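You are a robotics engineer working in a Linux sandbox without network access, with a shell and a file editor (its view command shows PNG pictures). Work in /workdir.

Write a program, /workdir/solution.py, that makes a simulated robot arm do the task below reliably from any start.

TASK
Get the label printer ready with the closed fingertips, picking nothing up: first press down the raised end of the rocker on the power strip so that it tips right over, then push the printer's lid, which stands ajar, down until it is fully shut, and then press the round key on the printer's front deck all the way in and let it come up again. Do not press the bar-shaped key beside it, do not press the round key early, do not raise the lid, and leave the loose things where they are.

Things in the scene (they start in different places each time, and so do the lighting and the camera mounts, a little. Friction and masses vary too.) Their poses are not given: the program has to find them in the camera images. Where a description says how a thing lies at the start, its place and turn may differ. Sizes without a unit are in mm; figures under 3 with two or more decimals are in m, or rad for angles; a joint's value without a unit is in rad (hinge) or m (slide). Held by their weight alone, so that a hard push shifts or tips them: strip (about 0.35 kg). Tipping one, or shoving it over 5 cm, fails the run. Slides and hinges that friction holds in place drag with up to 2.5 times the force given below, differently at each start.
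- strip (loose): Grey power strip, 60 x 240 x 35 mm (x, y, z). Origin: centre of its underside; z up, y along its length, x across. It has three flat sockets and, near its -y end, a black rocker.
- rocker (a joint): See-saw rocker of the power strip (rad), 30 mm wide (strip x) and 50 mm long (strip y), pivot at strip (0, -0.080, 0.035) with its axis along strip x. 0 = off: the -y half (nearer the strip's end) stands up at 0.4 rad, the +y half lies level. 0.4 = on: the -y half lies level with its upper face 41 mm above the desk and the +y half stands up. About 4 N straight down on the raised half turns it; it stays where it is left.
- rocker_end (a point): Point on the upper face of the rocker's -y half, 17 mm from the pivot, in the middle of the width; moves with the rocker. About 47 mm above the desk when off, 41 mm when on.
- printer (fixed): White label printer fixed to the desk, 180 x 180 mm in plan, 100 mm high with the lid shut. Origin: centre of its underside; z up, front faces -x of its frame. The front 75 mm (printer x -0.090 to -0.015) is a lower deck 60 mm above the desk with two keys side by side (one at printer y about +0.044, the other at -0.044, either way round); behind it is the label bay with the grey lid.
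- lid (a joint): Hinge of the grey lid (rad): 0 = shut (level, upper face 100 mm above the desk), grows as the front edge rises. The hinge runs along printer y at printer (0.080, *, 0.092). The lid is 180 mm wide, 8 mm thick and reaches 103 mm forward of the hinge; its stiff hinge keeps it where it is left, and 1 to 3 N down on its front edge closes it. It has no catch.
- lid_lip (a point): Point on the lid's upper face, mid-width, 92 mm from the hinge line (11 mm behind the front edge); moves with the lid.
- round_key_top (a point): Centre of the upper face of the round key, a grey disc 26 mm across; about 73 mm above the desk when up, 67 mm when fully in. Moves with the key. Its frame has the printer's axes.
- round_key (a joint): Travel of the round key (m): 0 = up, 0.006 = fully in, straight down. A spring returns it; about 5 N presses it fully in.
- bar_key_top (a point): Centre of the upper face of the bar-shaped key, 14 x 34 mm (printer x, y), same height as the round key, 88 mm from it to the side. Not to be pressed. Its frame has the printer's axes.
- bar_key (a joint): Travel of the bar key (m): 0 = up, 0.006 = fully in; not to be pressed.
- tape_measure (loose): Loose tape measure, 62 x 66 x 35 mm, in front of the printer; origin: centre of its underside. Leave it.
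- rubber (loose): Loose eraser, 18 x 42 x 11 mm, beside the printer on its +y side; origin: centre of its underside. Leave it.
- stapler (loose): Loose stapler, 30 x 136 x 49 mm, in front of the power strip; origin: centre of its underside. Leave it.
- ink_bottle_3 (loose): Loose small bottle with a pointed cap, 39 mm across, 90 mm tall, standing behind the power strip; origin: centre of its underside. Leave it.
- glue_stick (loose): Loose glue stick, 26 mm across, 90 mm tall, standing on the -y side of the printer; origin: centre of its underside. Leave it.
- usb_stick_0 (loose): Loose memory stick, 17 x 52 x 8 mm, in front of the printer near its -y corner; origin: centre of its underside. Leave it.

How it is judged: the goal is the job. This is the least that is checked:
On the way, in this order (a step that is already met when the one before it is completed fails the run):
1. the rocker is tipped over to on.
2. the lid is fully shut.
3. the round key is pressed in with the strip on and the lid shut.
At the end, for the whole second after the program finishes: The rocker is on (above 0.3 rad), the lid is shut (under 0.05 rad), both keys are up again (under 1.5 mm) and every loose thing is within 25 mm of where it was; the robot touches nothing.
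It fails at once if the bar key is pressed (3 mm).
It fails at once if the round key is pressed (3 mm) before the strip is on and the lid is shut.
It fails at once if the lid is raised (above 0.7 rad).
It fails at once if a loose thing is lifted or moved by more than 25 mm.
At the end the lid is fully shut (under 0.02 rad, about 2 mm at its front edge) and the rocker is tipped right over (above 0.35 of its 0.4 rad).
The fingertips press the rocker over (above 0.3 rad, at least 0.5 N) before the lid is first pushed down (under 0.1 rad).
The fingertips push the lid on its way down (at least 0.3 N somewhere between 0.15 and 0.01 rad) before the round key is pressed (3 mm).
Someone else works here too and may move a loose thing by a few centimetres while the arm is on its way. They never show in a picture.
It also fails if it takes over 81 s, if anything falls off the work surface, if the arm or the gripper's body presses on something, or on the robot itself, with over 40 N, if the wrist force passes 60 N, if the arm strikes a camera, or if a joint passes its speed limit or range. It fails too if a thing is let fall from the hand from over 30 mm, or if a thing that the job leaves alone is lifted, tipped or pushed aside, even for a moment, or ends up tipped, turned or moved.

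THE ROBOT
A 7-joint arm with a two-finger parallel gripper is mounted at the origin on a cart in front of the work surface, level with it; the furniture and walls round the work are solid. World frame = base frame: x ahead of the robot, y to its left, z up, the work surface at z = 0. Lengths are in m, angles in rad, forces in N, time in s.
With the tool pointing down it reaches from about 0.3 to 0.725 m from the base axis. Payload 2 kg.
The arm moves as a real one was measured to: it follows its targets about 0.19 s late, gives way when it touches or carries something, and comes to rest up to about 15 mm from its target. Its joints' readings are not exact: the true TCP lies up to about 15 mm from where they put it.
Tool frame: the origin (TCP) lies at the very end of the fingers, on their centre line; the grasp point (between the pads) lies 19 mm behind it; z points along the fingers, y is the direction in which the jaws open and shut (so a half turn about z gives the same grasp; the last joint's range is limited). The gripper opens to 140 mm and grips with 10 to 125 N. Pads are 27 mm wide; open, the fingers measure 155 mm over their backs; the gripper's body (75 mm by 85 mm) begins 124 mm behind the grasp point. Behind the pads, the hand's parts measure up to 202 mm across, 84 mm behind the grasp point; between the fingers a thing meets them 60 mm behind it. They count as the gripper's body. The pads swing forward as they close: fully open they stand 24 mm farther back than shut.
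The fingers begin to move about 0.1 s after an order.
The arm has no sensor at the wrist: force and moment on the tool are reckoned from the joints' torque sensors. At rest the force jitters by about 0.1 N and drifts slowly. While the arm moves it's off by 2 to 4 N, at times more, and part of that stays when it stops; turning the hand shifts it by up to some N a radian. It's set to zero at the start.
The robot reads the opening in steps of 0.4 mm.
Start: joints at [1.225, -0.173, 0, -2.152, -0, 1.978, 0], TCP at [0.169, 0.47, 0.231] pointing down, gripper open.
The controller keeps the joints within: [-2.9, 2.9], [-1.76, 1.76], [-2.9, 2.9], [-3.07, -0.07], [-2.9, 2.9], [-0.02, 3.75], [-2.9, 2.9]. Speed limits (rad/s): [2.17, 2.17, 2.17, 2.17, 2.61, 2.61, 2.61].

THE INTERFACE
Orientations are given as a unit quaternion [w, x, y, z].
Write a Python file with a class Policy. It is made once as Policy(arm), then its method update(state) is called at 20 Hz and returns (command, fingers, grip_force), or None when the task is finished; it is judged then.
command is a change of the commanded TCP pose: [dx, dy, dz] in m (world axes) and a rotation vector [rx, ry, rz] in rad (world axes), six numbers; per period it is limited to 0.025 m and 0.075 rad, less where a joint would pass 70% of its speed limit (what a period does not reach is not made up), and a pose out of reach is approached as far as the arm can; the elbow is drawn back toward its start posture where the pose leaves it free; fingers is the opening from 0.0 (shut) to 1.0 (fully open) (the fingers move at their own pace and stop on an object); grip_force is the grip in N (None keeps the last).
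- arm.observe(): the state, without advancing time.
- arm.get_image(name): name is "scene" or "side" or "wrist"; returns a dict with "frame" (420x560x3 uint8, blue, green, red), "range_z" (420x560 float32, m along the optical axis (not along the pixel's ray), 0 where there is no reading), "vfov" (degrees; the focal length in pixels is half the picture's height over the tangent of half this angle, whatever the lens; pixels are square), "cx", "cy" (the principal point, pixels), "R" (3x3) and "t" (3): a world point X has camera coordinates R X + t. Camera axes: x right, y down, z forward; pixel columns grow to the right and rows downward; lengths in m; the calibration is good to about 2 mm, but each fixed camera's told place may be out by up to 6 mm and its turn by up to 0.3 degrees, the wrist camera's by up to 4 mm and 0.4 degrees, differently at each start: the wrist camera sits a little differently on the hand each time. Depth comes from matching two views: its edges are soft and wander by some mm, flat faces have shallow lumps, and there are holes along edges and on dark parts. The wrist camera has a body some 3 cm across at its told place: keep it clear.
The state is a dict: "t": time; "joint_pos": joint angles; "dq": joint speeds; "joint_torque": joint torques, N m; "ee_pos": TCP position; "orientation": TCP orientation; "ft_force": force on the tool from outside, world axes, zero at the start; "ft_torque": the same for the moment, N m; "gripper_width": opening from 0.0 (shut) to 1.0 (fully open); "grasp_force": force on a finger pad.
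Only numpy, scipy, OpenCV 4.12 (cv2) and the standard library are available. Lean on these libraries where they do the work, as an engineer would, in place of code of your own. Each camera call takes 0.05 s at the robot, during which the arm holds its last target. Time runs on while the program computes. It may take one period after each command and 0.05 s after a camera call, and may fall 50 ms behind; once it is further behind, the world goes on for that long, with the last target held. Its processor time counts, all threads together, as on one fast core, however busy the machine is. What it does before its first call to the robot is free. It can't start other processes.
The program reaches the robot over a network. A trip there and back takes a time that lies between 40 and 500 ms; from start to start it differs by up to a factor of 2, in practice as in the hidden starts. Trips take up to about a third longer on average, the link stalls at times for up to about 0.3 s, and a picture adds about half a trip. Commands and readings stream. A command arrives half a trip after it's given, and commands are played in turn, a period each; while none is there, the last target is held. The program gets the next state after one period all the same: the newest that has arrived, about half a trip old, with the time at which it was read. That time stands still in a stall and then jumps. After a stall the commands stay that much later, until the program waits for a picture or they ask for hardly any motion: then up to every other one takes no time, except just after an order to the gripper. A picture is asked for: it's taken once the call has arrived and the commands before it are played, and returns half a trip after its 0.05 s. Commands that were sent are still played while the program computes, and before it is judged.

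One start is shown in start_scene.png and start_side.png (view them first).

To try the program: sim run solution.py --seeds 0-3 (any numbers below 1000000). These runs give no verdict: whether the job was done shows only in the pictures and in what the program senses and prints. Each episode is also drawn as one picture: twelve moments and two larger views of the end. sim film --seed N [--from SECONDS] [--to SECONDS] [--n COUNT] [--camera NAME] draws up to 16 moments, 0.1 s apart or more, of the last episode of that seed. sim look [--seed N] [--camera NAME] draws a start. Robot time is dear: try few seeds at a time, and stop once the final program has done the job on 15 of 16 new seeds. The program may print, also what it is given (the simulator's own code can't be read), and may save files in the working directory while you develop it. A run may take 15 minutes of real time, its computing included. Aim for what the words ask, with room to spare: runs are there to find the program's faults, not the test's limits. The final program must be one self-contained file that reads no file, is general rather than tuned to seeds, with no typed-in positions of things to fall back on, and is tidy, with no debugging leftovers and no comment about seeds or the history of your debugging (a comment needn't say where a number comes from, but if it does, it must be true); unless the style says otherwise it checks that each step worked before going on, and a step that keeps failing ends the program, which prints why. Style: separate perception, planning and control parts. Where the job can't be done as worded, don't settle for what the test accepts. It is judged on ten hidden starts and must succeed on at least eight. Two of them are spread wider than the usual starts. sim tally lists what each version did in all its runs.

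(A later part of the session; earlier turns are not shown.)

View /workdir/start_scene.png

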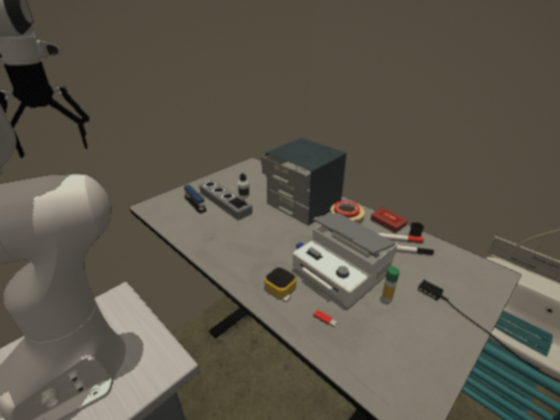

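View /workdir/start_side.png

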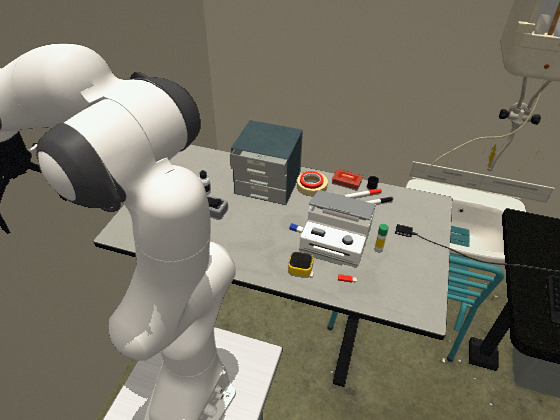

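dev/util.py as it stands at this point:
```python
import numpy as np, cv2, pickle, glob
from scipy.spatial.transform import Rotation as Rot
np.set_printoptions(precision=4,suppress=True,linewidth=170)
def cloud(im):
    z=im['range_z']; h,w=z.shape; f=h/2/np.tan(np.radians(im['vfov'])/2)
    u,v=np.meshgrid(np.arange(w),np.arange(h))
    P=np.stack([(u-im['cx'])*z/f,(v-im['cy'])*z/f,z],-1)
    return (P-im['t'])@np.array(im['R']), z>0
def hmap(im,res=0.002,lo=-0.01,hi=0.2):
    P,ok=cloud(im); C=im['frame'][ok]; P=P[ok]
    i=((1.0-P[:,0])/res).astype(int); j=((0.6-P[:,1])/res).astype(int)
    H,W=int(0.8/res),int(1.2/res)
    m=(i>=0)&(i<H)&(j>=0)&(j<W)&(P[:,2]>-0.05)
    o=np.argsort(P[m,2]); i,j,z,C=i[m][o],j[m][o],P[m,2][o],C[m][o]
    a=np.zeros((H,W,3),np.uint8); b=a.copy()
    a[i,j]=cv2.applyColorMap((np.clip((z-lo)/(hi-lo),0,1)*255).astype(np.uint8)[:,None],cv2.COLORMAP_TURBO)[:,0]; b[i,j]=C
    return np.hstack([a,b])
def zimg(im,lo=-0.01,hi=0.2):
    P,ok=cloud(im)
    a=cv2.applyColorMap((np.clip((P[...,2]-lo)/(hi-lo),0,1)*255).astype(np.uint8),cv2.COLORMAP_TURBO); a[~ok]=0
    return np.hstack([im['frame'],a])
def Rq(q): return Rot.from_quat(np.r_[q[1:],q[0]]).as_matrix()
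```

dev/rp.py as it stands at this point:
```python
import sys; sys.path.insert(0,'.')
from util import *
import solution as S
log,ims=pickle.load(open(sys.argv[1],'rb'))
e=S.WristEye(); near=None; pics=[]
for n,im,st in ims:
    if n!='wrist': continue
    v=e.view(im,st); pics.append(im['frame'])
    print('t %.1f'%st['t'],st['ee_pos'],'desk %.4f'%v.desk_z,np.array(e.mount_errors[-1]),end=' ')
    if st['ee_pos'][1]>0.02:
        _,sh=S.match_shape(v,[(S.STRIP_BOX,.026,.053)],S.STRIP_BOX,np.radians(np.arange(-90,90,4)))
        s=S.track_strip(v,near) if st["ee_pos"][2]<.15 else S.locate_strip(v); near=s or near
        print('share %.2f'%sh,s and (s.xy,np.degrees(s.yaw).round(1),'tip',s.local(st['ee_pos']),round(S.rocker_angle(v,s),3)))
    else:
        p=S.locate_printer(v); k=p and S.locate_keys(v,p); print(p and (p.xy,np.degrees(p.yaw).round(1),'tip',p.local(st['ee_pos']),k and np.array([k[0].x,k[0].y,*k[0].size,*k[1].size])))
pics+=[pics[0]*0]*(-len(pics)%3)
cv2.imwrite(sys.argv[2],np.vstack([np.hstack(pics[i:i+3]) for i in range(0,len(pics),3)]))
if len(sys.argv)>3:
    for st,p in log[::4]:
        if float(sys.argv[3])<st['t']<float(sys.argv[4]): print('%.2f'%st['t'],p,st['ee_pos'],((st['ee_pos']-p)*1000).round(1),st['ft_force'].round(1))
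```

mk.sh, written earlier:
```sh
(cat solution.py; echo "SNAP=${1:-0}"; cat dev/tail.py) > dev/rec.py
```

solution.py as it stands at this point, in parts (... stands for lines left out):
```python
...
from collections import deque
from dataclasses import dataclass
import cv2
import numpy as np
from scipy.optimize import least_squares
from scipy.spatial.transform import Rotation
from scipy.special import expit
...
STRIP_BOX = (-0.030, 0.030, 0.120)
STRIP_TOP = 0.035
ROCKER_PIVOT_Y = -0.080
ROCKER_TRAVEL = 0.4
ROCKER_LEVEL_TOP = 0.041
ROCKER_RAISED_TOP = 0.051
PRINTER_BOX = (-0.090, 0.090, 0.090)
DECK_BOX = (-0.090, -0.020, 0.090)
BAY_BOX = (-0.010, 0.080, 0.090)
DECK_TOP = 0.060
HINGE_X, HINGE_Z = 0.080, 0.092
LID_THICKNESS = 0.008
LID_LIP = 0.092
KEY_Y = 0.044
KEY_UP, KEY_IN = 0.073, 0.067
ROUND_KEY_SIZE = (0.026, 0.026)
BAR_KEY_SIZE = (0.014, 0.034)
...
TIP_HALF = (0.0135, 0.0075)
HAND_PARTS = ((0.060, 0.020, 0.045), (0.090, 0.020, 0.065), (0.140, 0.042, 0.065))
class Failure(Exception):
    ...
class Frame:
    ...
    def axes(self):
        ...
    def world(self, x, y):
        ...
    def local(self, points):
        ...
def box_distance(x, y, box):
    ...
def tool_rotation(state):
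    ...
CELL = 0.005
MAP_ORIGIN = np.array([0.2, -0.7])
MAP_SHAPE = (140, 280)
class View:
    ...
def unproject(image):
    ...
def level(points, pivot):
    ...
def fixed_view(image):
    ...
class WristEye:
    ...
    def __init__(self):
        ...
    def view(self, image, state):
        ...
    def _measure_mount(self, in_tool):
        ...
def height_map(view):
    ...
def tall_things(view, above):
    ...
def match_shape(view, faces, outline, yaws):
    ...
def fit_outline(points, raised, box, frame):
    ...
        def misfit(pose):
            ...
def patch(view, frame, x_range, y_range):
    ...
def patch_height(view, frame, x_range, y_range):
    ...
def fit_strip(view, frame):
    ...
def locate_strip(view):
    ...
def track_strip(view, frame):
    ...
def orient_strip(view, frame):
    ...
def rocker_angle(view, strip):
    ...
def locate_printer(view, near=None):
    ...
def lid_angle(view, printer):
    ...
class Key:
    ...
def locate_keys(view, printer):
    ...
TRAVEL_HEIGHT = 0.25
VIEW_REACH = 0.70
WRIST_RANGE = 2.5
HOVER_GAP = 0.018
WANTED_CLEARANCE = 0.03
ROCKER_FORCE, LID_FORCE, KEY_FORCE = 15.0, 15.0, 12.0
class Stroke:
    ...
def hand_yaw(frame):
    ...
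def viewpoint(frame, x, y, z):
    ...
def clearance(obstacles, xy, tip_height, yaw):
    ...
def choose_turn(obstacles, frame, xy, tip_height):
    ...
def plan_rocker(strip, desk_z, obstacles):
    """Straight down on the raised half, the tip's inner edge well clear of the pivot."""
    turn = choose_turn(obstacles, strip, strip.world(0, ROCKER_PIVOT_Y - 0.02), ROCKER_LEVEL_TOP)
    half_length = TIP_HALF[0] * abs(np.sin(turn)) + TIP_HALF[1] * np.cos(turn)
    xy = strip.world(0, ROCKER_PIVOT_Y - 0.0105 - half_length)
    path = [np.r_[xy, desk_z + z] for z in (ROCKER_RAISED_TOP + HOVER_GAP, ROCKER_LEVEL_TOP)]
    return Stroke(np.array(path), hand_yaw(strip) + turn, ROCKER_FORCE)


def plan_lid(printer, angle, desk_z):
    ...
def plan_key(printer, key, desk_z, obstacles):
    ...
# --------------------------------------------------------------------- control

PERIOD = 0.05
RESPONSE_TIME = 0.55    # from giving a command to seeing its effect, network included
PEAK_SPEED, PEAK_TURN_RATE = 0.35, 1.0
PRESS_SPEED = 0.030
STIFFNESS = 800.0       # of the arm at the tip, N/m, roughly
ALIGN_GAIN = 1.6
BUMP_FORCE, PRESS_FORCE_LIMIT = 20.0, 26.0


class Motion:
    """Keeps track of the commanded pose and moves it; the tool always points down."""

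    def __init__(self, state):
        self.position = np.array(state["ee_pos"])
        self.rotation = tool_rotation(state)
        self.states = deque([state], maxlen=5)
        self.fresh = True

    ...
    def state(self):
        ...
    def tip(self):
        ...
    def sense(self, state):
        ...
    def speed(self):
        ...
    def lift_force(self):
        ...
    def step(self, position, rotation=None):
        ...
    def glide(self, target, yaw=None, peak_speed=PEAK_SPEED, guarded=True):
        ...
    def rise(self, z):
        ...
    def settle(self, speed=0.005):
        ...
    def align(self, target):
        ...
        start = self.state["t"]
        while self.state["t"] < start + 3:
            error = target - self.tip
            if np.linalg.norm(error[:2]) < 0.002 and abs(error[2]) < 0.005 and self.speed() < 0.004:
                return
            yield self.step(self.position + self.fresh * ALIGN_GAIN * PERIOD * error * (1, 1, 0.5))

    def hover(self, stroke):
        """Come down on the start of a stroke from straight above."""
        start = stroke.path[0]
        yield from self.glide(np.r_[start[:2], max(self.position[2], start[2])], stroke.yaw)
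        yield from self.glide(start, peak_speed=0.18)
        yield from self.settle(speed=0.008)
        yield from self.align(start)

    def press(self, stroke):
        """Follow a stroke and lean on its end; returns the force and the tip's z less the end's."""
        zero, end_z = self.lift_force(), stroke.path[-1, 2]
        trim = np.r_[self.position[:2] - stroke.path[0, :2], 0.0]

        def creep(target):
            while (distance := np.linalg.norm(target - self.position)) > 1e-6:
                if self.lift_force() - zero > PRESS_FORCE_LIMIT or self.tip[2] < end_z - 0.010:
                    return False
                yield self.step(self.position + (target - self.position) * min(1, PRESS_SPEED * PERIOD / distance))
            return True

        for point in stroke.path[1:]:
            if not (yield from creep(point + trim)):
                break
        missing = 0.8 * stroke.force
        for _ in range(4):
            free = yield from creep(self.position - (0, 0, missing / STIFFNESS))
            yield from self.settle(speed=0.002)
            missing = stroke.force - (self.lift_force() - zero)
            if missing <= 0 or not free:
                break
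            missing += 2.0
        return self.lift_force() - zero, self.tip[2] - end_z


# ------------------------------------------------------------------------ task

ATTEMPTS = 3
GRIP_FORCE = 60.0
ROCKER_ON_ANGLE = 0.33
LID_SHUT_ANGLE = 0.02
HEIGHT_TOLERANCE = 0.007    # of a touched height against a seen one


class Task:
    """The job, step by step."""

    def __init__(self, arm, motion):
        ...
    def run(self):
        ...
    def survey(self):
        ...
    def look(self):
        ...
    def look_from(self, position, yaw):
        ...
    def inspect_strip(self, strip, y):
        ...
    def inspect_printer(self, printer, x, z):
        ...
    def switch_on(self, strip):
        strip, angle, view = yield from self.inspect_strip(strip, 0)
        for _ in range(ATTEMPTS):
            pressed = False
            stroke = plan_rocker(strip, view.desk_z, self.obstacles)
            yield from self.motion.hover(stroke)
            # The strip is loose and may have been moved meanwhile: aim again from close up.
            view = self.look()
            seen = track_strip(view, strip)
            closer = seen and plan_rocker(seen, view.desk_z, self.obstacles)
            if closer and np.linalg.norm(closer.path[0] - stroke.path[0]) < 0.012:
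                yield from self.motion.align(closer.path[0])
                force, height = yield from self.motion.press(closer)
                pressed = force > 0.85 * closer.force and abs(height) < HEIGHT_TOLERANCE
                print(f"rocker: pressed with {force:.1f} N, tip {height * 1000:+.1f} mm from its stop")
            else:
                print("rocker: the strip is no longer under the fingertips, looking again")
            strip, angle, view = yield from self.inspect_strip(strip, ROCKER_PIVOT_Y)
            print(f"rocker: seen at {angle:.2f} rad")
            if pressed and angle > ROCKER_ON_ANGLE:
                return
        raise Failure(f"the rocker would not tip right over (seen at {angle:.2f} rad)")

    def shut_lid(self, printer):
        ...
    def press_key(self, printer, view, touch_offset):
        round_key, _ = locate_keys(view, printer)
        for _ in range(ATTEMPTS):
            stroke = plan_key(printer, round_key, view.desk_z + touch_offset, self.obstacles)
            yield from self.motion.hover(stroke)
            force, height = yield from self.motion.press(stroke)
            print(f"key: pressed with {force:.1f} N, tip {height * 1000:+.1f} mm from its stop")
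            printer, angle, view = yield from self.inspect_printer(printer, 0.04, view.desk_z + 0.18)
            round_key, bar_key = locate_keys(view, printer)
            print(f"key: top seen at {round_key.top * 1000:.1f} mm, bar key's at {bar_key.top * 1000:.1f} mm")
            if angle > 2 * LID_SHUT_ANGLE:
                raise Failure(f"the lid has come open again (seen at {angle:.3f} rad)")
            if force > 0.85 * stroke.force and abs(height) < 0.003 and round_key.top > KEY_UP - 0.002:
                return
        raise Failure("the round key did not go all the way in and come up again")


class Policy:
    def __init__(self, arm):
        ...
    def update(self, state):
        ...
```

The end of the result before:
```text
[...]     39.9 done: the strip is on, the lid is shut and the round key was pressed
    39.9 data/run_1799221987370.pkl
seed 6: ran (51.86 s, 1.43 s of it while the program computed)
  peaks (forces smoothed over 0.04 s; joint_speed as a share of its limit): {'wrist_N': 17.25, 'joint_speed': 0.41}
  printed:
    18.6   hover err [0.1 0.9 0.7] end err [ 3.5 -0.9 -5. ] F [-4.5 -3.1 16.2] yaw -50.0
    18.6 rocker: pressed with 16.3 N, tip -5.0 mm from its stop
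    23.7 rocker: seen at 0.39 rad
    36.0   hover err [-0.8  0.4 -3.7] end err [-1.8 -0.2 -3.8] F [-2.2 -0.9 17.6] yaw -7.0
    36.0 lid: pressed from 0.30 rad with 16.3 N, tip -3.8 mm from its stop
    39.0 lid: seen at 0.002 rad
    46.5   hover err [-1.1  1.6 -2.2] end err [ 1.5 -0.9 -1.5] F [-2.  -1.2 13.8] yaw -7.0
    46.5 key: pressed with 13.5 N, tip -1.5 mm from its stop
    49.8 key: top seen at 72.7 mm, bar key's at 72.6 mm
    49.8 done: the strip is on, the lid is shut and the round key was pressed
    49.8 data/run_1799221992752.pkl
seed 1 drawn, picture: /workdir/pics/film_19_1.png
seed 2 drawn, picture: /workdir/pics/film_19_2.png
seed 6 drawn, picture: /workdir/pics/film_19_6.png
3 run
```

```bash
cd /workdir; cat > dev/dr.py <<'E'
from util import *
import sys
for f in sorted(glob.glob('data/run_*'))[1:]:
    log,ims=pickle.load(open(f,'rb')); print(f)
    C=np.array([p for _,p in log]); T=np.array([s['ee_pos'] for s,_ in log]); F=np.array([s['ft_force'][2] for s,_ in log])
    dz=np.diff(C[:,2]); i=0
    while i<len(dz)-30:
        if dz[i]<-.004:
            j=i
            while dz[j]<-1e-9: j+=1
            if C[j,2]<.175 and np.linalg.norm(C[j,:2]-C[i,:2])<1e-4:
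                k=j
                while np.linalg.norm(C[k+1]-C[k])<1e-9: k+=1
                m=k+np.argmax(F[k:k+160]); r=C[j,:2]/np.linalg.norm(C[j,:2]); t=np.array([-r[1],r[0]])
                e=lambda n:(np.array([(T[n]-C[n])[:2]@r,(T[n]-C[n])[:2]@t])*1000).round(1)
                print('  z %.3f'%C[j,2],'desc end',e(j),'settled',e(k),'pressed',e(m),'cmd shift',(np.array([(C[m]-C[k])[:2]@r,(C[m]-C[k])[:2]@t])*1000).round(1))
            i=j
        i+=1
E
python3 dev/dr.py; python3 dev/rp.py data/run_1799221988677.pkl pics/a.png
```

View /workdir/pics/film_19_1.png

```text
data/run_1799221874573.pkl
  z 0.075 desc end [-3.3 -0.6] settled [-3.2 -2.5] pressed [-5.4 -5.1] cmd shift [7.8 4.6]
  z 0.168 desc end [2.6 0.1] settled [-1.8 -0.4] pressed [-2.8  0.8] cmd shift [-8.1 -8.3]
  z 0.096 desc end [0.2 2.2] settled [-2.5  1.7] pressed [-1.9  2.9] cmd shift [ 4.8 -3.6]
data/run_1799221987370.pkl
  z 0.073 desc end [-2.9 -3.8] settled [-2.9 -4.3] pressed [-2.2 -4.5] cmd shift [6.6 2.1]
  z 0.164 desc end [2.1 2.1] settled [-2.   1.9] pressed [-2.1  4.2] cmd shift [-7.7  0.2]
  z 0.095 desc end [-0.4  3.8] settled [-2.6  3. ] pressed [-2.4  3.8] cmd shift [ 5.  -4.6]
data/run_1799221988677.pkl
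  z 0.077 desc end [-2.4  1.3] settled [-2.7  1.7] pressed [-3.2 -2.1] cmd shift [ 7.  -1.9]
  z 0.162 desc end [ 1.3 -0.4] settled [-2.1 -1.7] pressed [-3.5 -1.1] cmd shift [-6.6  0.5]
  z 0.096 desc end [-1.2 -2.4] settled [-2.6 -2. ] pressed [-2.2 -2.8] cmd shift [4.9 4.1]
data/run_1799221992752.pkl
  z 0.078 desc end [-0.9  3.4] settled [-2.4  3.5] pressed [-3.2 -2.4] cmd shift [5.9 2.3]
  z 0.160 desc end [4.1 3.4] settled [-1.3  3.4] pressed [-3.2  3.3] cmd shift [-4.8 -5.7]
  z 0.096 desc end [0.7 0.8] settled [-2.2  0.8] pressed [-2.   2.7] cmd shift [ 3.7 -2.8]
t 4.7 [0.5811 0.3123 0.246 ] desk 0.0078 [0.0014 0.0023] share 0.95 (array([0.5864, 0.3021]), np.float64(14.8), 'tip', array([-0.0026,  0.0112]), np.float64(0.017))
t 11.4 [0.6142 0.2001 0.0772] desk 0.0070 [0.0014 0.0016] share 0.78 (array([0.5846, 0.3008]), np.float64(15.3), 'tip', array([ 0.0021, -0.105 ]), np.float64(-0.009))
t 16.0 [0.6182 0.197  0.0443] desk 0.0066 [0.0014 0.0016] share 0.00 None
t 20.4 [0.6126 0.2308 0.2449] desk 0.0077 [0.0014 0.0014] share 0.95 (array([0.5863, 0.3006]), np.float64(15.7), 'tip', array([ 0.0065, -0.0744]), np.float64(0.405))
t 23.6 [ 0.5388 -0.1987  0.2484] desk 0.0074 [0.0014 0.0015] (array([ 0.5026, -0.2009]), np.float64(-15.3), 'tip', array([0.0343, 0.0117]), array([-0.0579,  0.0456,  0.0245,  0.0252,  0.0159,  0.0356]))
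t 30.9 [ 0.5022 -0.2003  0.1047] desk 0.0063 [0.0013 0.0017] (array([ 0.5036, -0.1979]), np.float64(-15.1), 'tip', array([-0.0007, -0.0027]), array([-0.0576,  0.0436,  0.0249,  0.0238,  0.015 ,  0.034 ]))
t 33.5 [ 0.5408 -0.2123  0.1837] desk 0.0072 [0.0014 0.0018] (array([ 0.5025, -0.1995]), np.float64(-15.5), 'tip', array([ 0.0403, -0.0021]), array([-0.0582,  0.0446,  0.0245,  0.0257,  0.0155,  0.0339]))
t 40.7 [ 0.4613 -0.1406  0.07  ] desk 0.0059 [0.0014 0.0017] None
t 43.7 [ 0.5412 -0.2125  0.1827] desk 0.0072 [0.0012 0.0018] (array([ 0.503 , -0.1989]), np.float64(-15.1), 'tip', array([ 0.0404, -0.0032]), array([-0.0582,  0.0443,  0.0246,  0.0255,  0.0152,  0.0349]))
```

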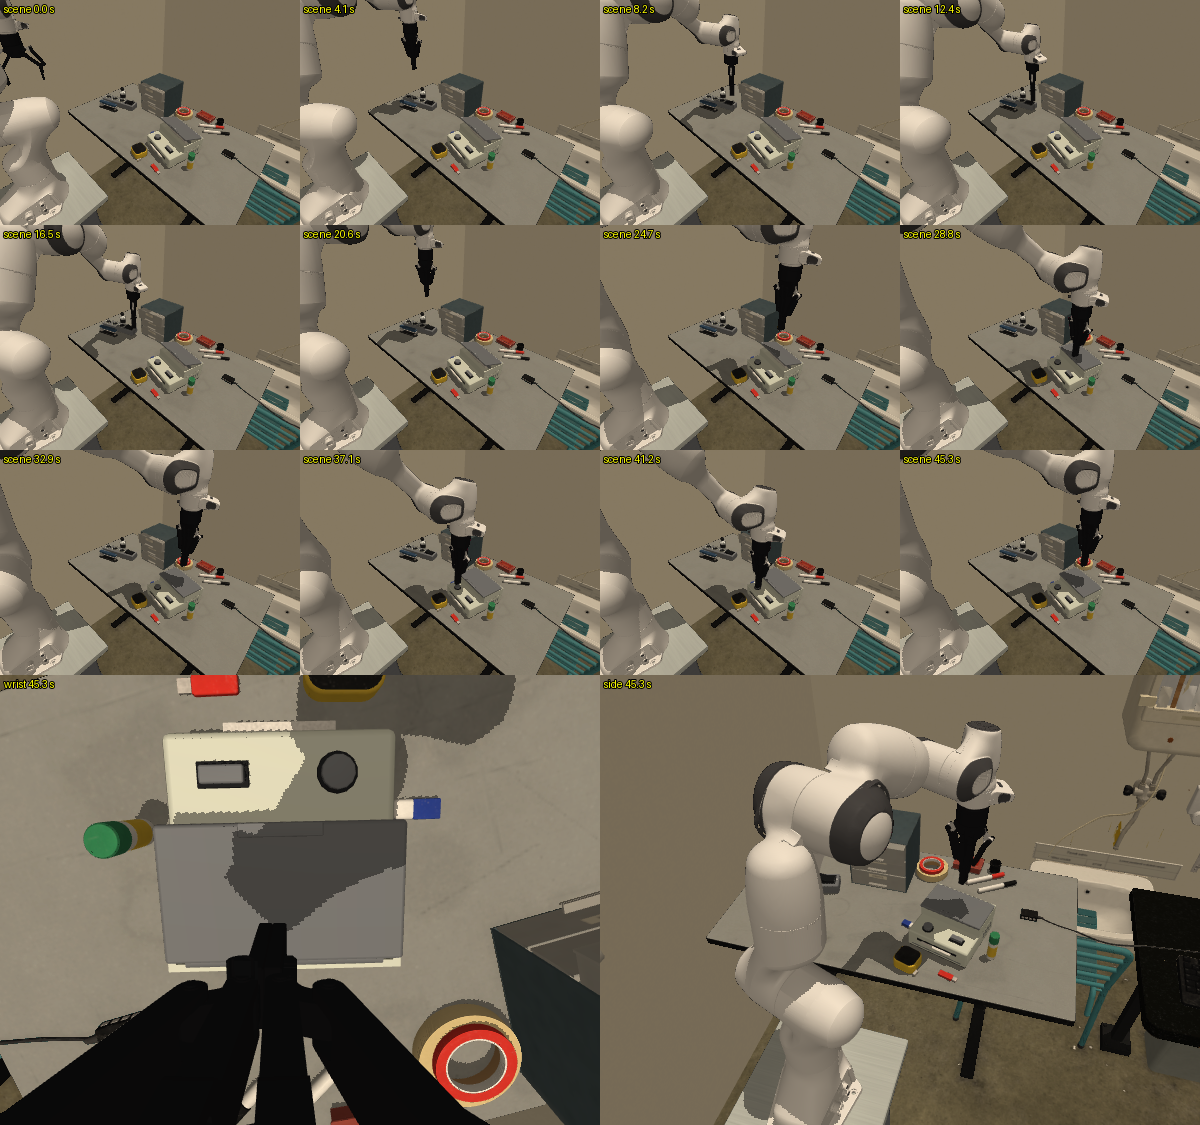

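```bash
cd /workdir; python3 - <<'E'
s=open('solution.py').read()
def rep(a,b):
    global s
    assert s.count(a)==1,a
    s=s.replace(a,b)
a=s.index('    def align'); b=s.index('    def press(self')
s=s[:a]+'''    def hover(self, stroke):
        """Come down on the start of a stroke from straight above."""
        start = stroke.path[0]
        yield from self.glide(np.r_[start[:2], max(self.position[2], start[2])], stroke.yaw)
        yield from self.glide(start, peak_speed=0.18)
        yield from self.settle(speed=0.008)

    def align(self, target):
        """Shift the command so that a descent from a hover runs through the target.

        Joint friction leaves the tip off its command. Outwards one correction is enough, as
        those joints slide again in the descent; sideways the base joint must be worked loose.
        """
        outward = np.r_[target[:2], 0.0] / np.linalg.norm(target[:2])
        sideways = np.cross((0.0, 0.0, 1.0), outward)
        yield self.step(self.position + outward * np.clip((target - self.tip) @ outward, -0.02, 0.02))
        start = self.state["t"]
        while self.state["t"] < start + 3:
            error = (target - self.tip) @ sideways
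            if abs(error) < 0.0015 and self.speed() < 0.004:
                return
            yield self.step(self.position + self.fresh * ALIGN_GAIN * PERIOD * error * sideways)

'''+s[b:]
rep('''        """Follow a stroke and lean on its end; returns the force and the tip's z less the end's."""
''','''        """From a hover, follow a stroke and lean on its end.

        Returns the force reached and how far above the stroke's end the tip was stopped.
        """
        yield from self.align(stroke.path[0])
''')
rep("                yield from self.motion.align(closer.path[0])\n","")
rep("end_z - 0.010","end_z - OVERRUN")
rep("ALIGN_GAIN = 1.6\n","ALIGN_GAIN = 1.6        # 1/s\nOVERRUN = 0.012         # a tip this far below the end of a stroke has missed\n")
rep("HEIGHT_TOLERANCE = 0.007 ","HEIGHT_TOLERANCE = 0.009 ")
rep("abs(height) < 0.003 and","-0.005 < height < 0.0015 and")
open('solution.py','w').write(s)
E
sh dev/mk.sh 0; sim run dev/rec.py --seeds 20-23 | grep -v drawn
```

```text
seed 20: ran (38.64 s, 1.43 s of it while the program computed)
  peaks (forces smoothed over 0.04 s; joint_speed as a share of its limit): {'wrist_N': 16.96, 'joint_speed': 0.58}
  printed:
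    12.4   hover err [-0.6 -7.2 -0.7] end err [ 5.4  0.3 -1.8] F [-1.1 -5.6 16.2] yaw -23.0
    12.4 rocker: pressed with 15.2 N, tip -1.8 mm from its stop
    15.3 rocker: seen at 0.40 rad
    25.7   hover err [-0.5  2.5 -2.6] end err [-0.6  0.3  0.3] F [-2.   2.4 16.3] yaw 31.0
    25.7 lid: pressed from 0.25 rad with 15.5 N, tip +0.3 mm from its stop
    28.0 lid: seen at -0.000 rad
    33.9   hover err [-1.7  1.3 -2.7] end err [ 0.6  1.1 -1.8] F [-1.2  1.2 14. ] yaw 32.0
    33.9 key: pressed with 13.5 N, tip -1.8 mm from its stop
    36.7 key: top seen at 72.9 mm, bar key's at 72.7 mm
    36.7 done: the strip is on, the lid is shut and the round key was pressed
    36.7 data/run_1799222060260.pkl
seed 21: ran (37.63 s, 1.42 s of it while the program computed)
  peaks (forces smoothed over 0.04 s; joint_speed as a share of its limit): {'wrist_N': 16.34, 'joint_speed': 0.4}
  printed:
    12.5   hover err [-1.1 -6.4 -0.5] end err [ 0.2 -1.7 -2.4] F [-2.5 -2.8 15.7] yaw -4.0
    12.5 rocker: pressed with 15.6 N, tip -2.4 mm from its stop
    15.3 rocker: seen at 0.41 rad
    24.7   hover err [-1.9  1.1 -2.6] end err [-0.2  1.  -2.5] F [-4.5  1.1 15.9] yaw -36.0
    24.7 lid: pressed from 0.30 rad with 15.5 N, tip -2.5 mm from its stop
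    26.9 lid: seen at 0.000 rad
    33.0   hover err [-1.9  3.8 -2.3] end err [ 0.3 -1.  -0.6] F [-4.5 -0.5 13.3] yaw -36.0
    33.0 key: pressed with 13.0 N, tip -0.6 mm from its stop
    35.7 key: top seen at 72.7 mm, bar key's at 72.5 mm
    35.7 done: the strip is on, the lid is shut and the round key was pressed
    35.7 data/run_1799222059476.pkl
seed 22: ran (41.78 s, 1.46 s of it while the program computed)
  peaks (forces smoothed over 0.04 s; joint_speed as a share of its limit): {'wrist_N': 16.74, 'joint_speed': 0.45}
  printed:
    12.6   hover err [ 0.4 -3.7 -1.8] end err [ 1.8 -1.8  0.9] F [-3.2 -2.7 17.3] yaw 34.0
    12.6 rocker: pressed with 16.8 N, tip +0.9 mm from its stop
    15.7 rocker: seen at 0.39 rad
    27.0   hover err [-0.9  1.9 -2.8] end err [-0.4  0.8  2.9] F [-4.1  3.5 16.8] yaw 15.0
    27.0 lid: pressed from 0.28 rad with 16.1 N, tip +2.9 mm from its stop
    29.4 lid: seen at 0.000 rad
    36.9   hover err [-1.   4.  -2.9] end err [-0.2 -1.6 -2.1] F [-3.6  3.  13.6] yaw 16.0
    36.9 key: pressed with 13.6 N, tip -2.1 mm from its stop
    39.7 key: top seen at 72.8 mm, bar key's at 72.8 mm
    39.7 done: the strip is on, the lid is shut and the round key was pressed
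    39.7 data/run_1799222064059.pkl
seed 23: ran (40.75 s, 1.48 s of it while the program computed)
  peaks (forces smoothed over 0.04 s; joint_speed as a share of its limit): {'wrist_N': 16.35, 'joint_speed': 0.43}
  printed:
    13.1   hover err [-0.8 -6.4  0.5] end err [ 0.4 -1.4 -4.1] F [-6.5 -6.8 15.4] yaw -22.0
    13.1 rocker: pressed with 15.3 N, tip -4.1 mm from its stop
    16.1 rocker: seen at 0.39 rad
    26.5   hover err [-1.6  0.8 -2.6] end err [-1.2  1.3 -2.9] F [-5.9 -2.8 16.2] yaw 7.0
    26.5 lid: pressed from 0.41 rad with 15.5 N, tip -2.9 mm from its stop
    28.8 lid: seen at 0.000 rad
    35.9   hover err [-1.5  3.2 -2.1] end err [ 0.3 -0.4 -1.9] F [-5.5 -1.1 13.5] yaw 7.0
    35.9 key: pressed with 13.6 N, tip -1.9 mm from its stop
    38.8 key: top seen at 72.8 mm, bar key's at 72.7 mm
    38.8 done: the strip is on, the lid is shut and the round key was pressed
    38.8 data/run_1799222062432.pkl
4 run
```

```bash
cd /workdir; cat > dev/sm.py <<'E'
import sys; sys.path.insert(0,'.')
from util import *
import solution as S
for f in sorted(glob.glob('data/run_*'))[int(sys.argv[1]):]:
    log,ims=pickle.load(open(f,'rb')); e=S.WristEye(); s0=S.locate_strip(S.fixed_view(ims[0][1]))
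    hi=[];lo=None
    for n,im,st in ims:
        if n=='wrist' and st['ee_pos'][1]>.02 and st['ee_pos'][2]>.06:
            v=e.view(im,st)
            if st['ee_pos'][2]>.15: hi.append(S.orient_strip(v,S.locate_strip(v)))
            else: lo=S.track_strip(v,hi[-1])
    T=np.array([s['ee_pos'] for s,_ in log]); F=np.array([s['ft_force'] for s,_ in log]); m=np.flatnonzero(T[:,1]>.02); i=m[F[m,2].argmax()]
    r=lambda s:s.world(0,-.098)*1000
    print(f[-10:],'scene->wrist',(r(hi[0])-r(s0)).round(),'hi->lo',(lo.world(0,-.098)*1000-r(hi[0])).round(1),'before->after',(r(hi[-1])-r(hi[0])).round(1),np.degrees(hi[-1].yaw-hi[0].yaw).round(1),'tip on rocker',((lo.local(T[i])-(0,-.08))*1000).round(1),len(hi))
E
python3 dev/sm.py 1; python3 dev/rp.py data/run_1799222060260.pkl pics/a.png 7 13
```

```text
874573.pkl scene->wrist [ 5. -6.] hi->lo [-1.3  1.9] before->after [1.8 0.5] 0.9 tip on rocker [  3.8 -17.3] 2
987370.pkl scene->wrist [  9. -13.] hi->lo [-0.2  1.5] before->after [2.6 0. ] 1.4 tip on rocker [  5.1 -20.8] 2
988677.pkl scene->wrist [  3. -10.] hi->lo [-1.  -1.1] before->after [ 1.4 -1.1] 0.9 tip on rocker [  5.1 -29. ] 2
992752.pkl scene->wrist [  3. -13.] hi->lo [-1.   2.2] before->after [ 0.6 -0.1] 0.5 tip on rocker [  3.3 -27.4] 2
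059476.pkl scene->wrist [ 6. -7.] hi->lo [-0.4  2.7] before->after [ 0.5 -0.1] 0.5 tip on rocker [  0.3 -19.7] 2
060260.pkl scene->wrist [ 4. -5.] hi->lo [-1.2  3. ] before->after [6.2 2.7] 2.0 tip on rocker [  1.5 -18.3] 2
062432.pkl scene->wrist [ 7. -6.] hi->lo [-0.7  2.8] before->after [1.3 0.6] 0.6 tip on rocker [  0.9 -19.2] 2
064059.pkl scene->wrist [11. -8.] hi->lo [-1.4  0.4] before->after [-0.2 -1.4] 0.4 tip on rocker [  0.5 -20.5] 2
t 4.9 [0.4671 0.2047 0.2465] desk 0.0044 [-0.0001 -0.0015] share 0.91 (array([0.4734, 0.2029]), np.float64(-23.9), 'tip', array([-0.0064, -0.001 ]), np.float64(-0.005))
t 8.1 [0.4319 0.1092 0.0731] desk 0.0047 [ 0.0001 -0.001 ] share 0.85 (array([0.4713, 0.2063]), np.float64(-23.4), 'tip', array([ 0.0023, -0.1048]), np.float64(0.008))
t 15.7 [0.4422 0.1254 0.2456] desk 0.0043 [ 0.0002 -0.001 ] share 0.96 (array([0.4764, 0.207 ]), np.float64(-21.9), 'tip', array([-0.0013, -0.0885]), np.float64(0.404))
t 18.7 [ 0.5721 -0.2219  0.2459] desk 0.0050 [-0.0001 -0.0007] (array([ 0.5367, -0.2492]), np.float64(30.7), 'tip', array([0.0443, 0.0055]), array([-0.058 , -0.0444,  0.0254,  0.0247,  0.0161,  0.0343]))
t 28.3 [ 0.5725 -0.2243  0.1818] desk 0.0051 [ 0.0002 -0.0011] (array([ 0.5363, -0.2478]), np.float64(31.6), 'tip', array([0.0431, 0.001 ]), array([-0.0582, -0.0449,  0.0245,  0.025 ,  0.0159,  0.0353]))
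t 37.1 [ 0.5712 -0.223   0.182 ] desk 0.0052 [ 0.0006 -0.0012] (array([ 0.537 , -0.2492]), np.float64(30.5), 'tip', array([0.0428, 0.0052]), array([-0.0572, -0.0444,  0.0246,  0.0255,  0.0159,  0.0351]))
7.02 [0.4337 0.1134 0.0774] [0.4312 0.1115 0.1272] [-2.5 -1.8 49.8] [ 4.1 -2.6  1.2]
7.23 [0.4337 0.1134 0.0734] [0.4309 0.1097 0.0961] [-2.8 -3.6 22.7] [ 3.8 -2.2  0.4]
7.42 [0.4337 0.1134 0.0734] [0.4308 0.1091 0.0787] [-2.8 -4.3  5.3] [ 4.7 -2.7  0.6]
7.63 [0.4337 0.1134 0.0734] [0.4314 0.109  0.0729] [-2.3 -4.3 -0.5] [ 4.2 -2.1  0.2]
7.82 [0.4361 0.114  0.0734] [0.4318 0.1092 0.073 ] [-4.2 -4.8 -0.4] [ 3.9 -1.7  0.7]
8.39 [0.4355 0.1161 0.0734] [0.4319 0.1091 0.0731] [-3.6 -7.  -0.3] [ 3.8 -1.5  0.4]
8.59 [0.435  0.1181 0.0734] [0.4323 0.1097 0.0732] [-2.7 -8.4 -0.2] [ 3.8 -1.8  0.3]
8.78 [0.4345 0.1198 0.0734] [0.4319 0.1115 0.0733] [-2.6 -8.3 -0.1] [ 4.2 -2.4  0.1]
8.99 [0.4342 0.1208 0.0734] [0.4314 0.1136 0.0733] [-2.8 -7.2 -0. ] [ 4.1 -3.4  0.2]
9.19 [0.4341 0.1212 0.0734] [0.431  0.1152 0.0734] [-3.2 -6.  -0. ] [ 4.  -3.1  0.3]
9.39 [0.4341 0.1212 0.0734] [0.4307 0.1161 0.0734] [-3.4 -5.   0. ] [ 4.3 -3.1  0.8]
9.58 [0.4341 0.1211 0.0689] [0.4307 0.1165 0.0734] [-3.5 -4.6  4.5] [ 4.6 -2.9  0.9]
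9.78 [0.4341 0.1211 0.0629] [0.4307 0.1166 0.0734] [-3.5 -4.6 10.6] [ 4.3 -3.1  0.7]
9.98 [0.4341 0.1211 0.0569] [0.4317 0.1168 0.0716] [-2.5 -4.3 14.7] [ 4.  -2.8  1.3]
10.19 [0.4341 0.1211 0.0509] [0.4324 0.1171 0.0656] [-1.7 -4.1 14.7] [ 4.3 -1.6  0.4]
10.38 [0.4341 0.1211 0.0457] [0.4325 0.1171 0.0596] [-1.6 -4.  13.9] [ 4.7 -2.2  1.5]
10.58 [0.4341 0.1211 0.0397] [0.4325 0.1172 0.0532] [-1.6 -4.  13.5] [ 4.2 -2.4  1.1]
10.79 [0.4341 0.1211 0.0337] [0.433  0.1166 0.0515] [-1.2 -4.5 17.8] [ 2.7 -3.   5.2]
10.98 [0.4341 0.1211 0.0307] [0.4335 0.1159 0.0483] [-0.7 -5.3 17.6] [ 2.5 -3.2  5.2]
11.19 [0.4341 0.1211 0.0307] [0.4345 0.1157 0.0441] [ 0.3 -5.5 13.4] [ 1.5 -4.2  8.7]
11.38 [0.4341 0.1211 0.0307] [0.4352 0.1159 0.044 ] [ 1.  -5.2 13.4] [ 0.8 -4.3 10.6]
11.57 [0.4341 0.1211 0.0262] [0.4352 0.1159 0.0441] [ 1.  -5.2 17.9] [ 0.7 -4.5 10.3]
11.79 [0.4341 0.1211 0.0214] [0.4352 0.1159 0.044 ] [ 1.  -5.2 22.7] [ 0.5 -4.4 11.2]
11.98 [0.4341 0.1211 0.0214] [0.4358 0.1161 0.0439] [ 1.7 -5.1 22.5] [-0.6 -4.7 15.2]
12.19 [0.4341 0.1211 0.0214] [0.4375 0.1165 0.0439] [ 3.4 -4.6 22.5] [-0.9 -5.5 15.7]
12.38 [0.4341 0.1211 0.0214] [0.4378 0.1166 0.0439] [ 3.7 -4.5 22.5] [-0.9 -5.8 16. ]
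12.57 [0.4341 0.1211 0.0282] [0.4379 0.1166 0.0439] [ 3.7 -4.5 15.6] [-1.1 -5.6 16. ]
12.78 [0.4341 0.1211 0.0481] [0.4379 0.1166 0.0439] [ 3.7 -4.5 -4.2] [-1.1 -5.5 15.9]
12.99 [0.4341 0.1211 0.0785] [0.4379 0.1167 0.044 ] [  3.8  -4.5 -34.5] [-0.4 -5.3 10.7]
```

```bash
cd /workdir; python3 - <<'E'
s=open('solution.py').read()
def rep(a,b):
    global s
    assert s.count(a)==1,a
    s=s.replace(a,b)
rep("ROCKER_PIVOT_Y - 0.0105 - half_length","ROCKER_PIVOT_Y - 0.009 - half_length")
rep("        outward = np.r_[target[:2], 0.0] / np.linalg.norm(target[:2])\n","        outward = outward_direction(target)\n")
rep('''

class Motion:''','''

def outward_direction(point):
    """The level unit vector from the base axis towards a point."""
    return np.r_[point[:2], 0.0] / np.linalg.norm(point[:2])


class Motion:''')
rep("        missing = 0.8 * stroke.force\n","        lean = np.array([0.0, 0.0, -1.0]) - LEAN_INWARD * outward_direction(self.position)\n        missing = 0.8 * stroke.force\n")
rep("self.position - (0, 0, missing / STIFFNESS)","self.position + lean * missing / STIFFNESS")
rep("ALIGN_GAIN = 1.6 ","LEAN_INWARD = 0.22      # offsets the arm's outward shove when it bears straight down\nALIGN_GAIN = 1.6 ")
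open('solution.py','w').write(s)
E
sh dev/mk.sh 0; cp dev/rec.py dev/fake.py; cat >> dev/fake.py <<'E'
_ins=Task.inspect_strip; _n=[0]
def ins(self,strip,y):
    s,a,v=yield from _ins(self,strip,y); _n[0]+=1
    return (Frame(s.world(0.02,0.025),s.yaw) if _n[0]==1 else s),a,v
Task.inspect_strip=ins
E
sim run dev/rec.py --seeds 20 | grep -v drawn; python3 dev/sm.py -1; sim run dev/fake.py --seeds 1 | grep -v drawn
```

```text
seed 20: ran (38.59 s, 1.48 s of it while the program computed)
  peaks (forces smoothed over 0.04 s; joint_speed as a share of its limit): {'wrist_N': 17.5, 'joint_speed': 0.58}
  printed:
    12.4   hover err [-0.5 -7.2 -0.7] end err [ 2.6 -0.5 -1.9] F [-1.3 -5.7 18.1] yaw -23.0
    12.4 rocker: pressed with 17.1 N, tip -1.9 mm from its stop
    15.4 rocker: seen at 0.41 rad
    26.6   hover err [-0.4  2.6 -2.4] end err [ 0.2  0.6 -1.4] F [-0.6  1.5 17.1] yaw 31.0
    26.6 lid: pressed from 0.26 rad with 16.4 N, tip -1.4 mm from its stop
    28.7 lid: seen at 0.001 rad
    33.8   hover err [-1.6  1.2 -3.1] end err [ 0.5  1.3 -0.1] F [-0.3  1.8 12.8] yaw 30.0
    33.8 key: pressed with 12.5 N, tip -0.1 mm from its stop
    36.6 key: top seen at 72.9 mm, bar key's at 72.7 mm
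    36.6 done: the strip is on, the lid is shut and the round key was pressed
    36.6 data/run_1799222133989.pkl
1 run
133989.pkl scene->wrist [ 4. -5.] hi->lo [-1.3  3. ] before->after [3.8 2.6] 1.2 tip on rocker [  0.5 -17.8] 2
seed 1: ran (50.13 s, 1.82 s of it while the program computed)
  peaks (forces smoothed over 0.04 s; joint_speed as a share of its limit): {'wrist_N': 16.33, 'joint_speed': 0.41}
  printed:
    8.8 rocker: the strip is no longer under the fingertips, looking again
    12.8 rocker: seen at -0.00 rad
    22.7   hover err [-0.5 -7.  -0.7] end err [ 0.6 -3.2 -3.5] F [-6.5 -0.3 16.7] yaw -45.0
    22.7 rocker: pressed with 16.5 N, tip -3.5 mm from its stop
    26.8 rocker: seen at 0.39 rad
    37.0   hover err [-2.4 -0.6 -2.7] end err [-1.7 -0.1 -2.7] F [-7.5  2.  16.9] yaw -15.0
    37.0 lid: pressed from 0.35 rad with 15.4 N, tip -2.7 mm from its stop
    39.2 lid: seen at 0.001 rad
    45.5   hover err [-3.  -1.1 -2. ] end err [ 0.5  0.8 -1.4] F [-7.6  2.2 13.6] yaw -15.0
    45.5 key: pressed with 13.0 N, tip -1.4 mm from its stop
    48.2 key: top seen at 72.7 mm, bar key's at 72.6 mm
    48.2 done: the strip is on, the lid is shut and the round key was pressed
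    48.2 data/run_1799222170959.pkl
1 run
```

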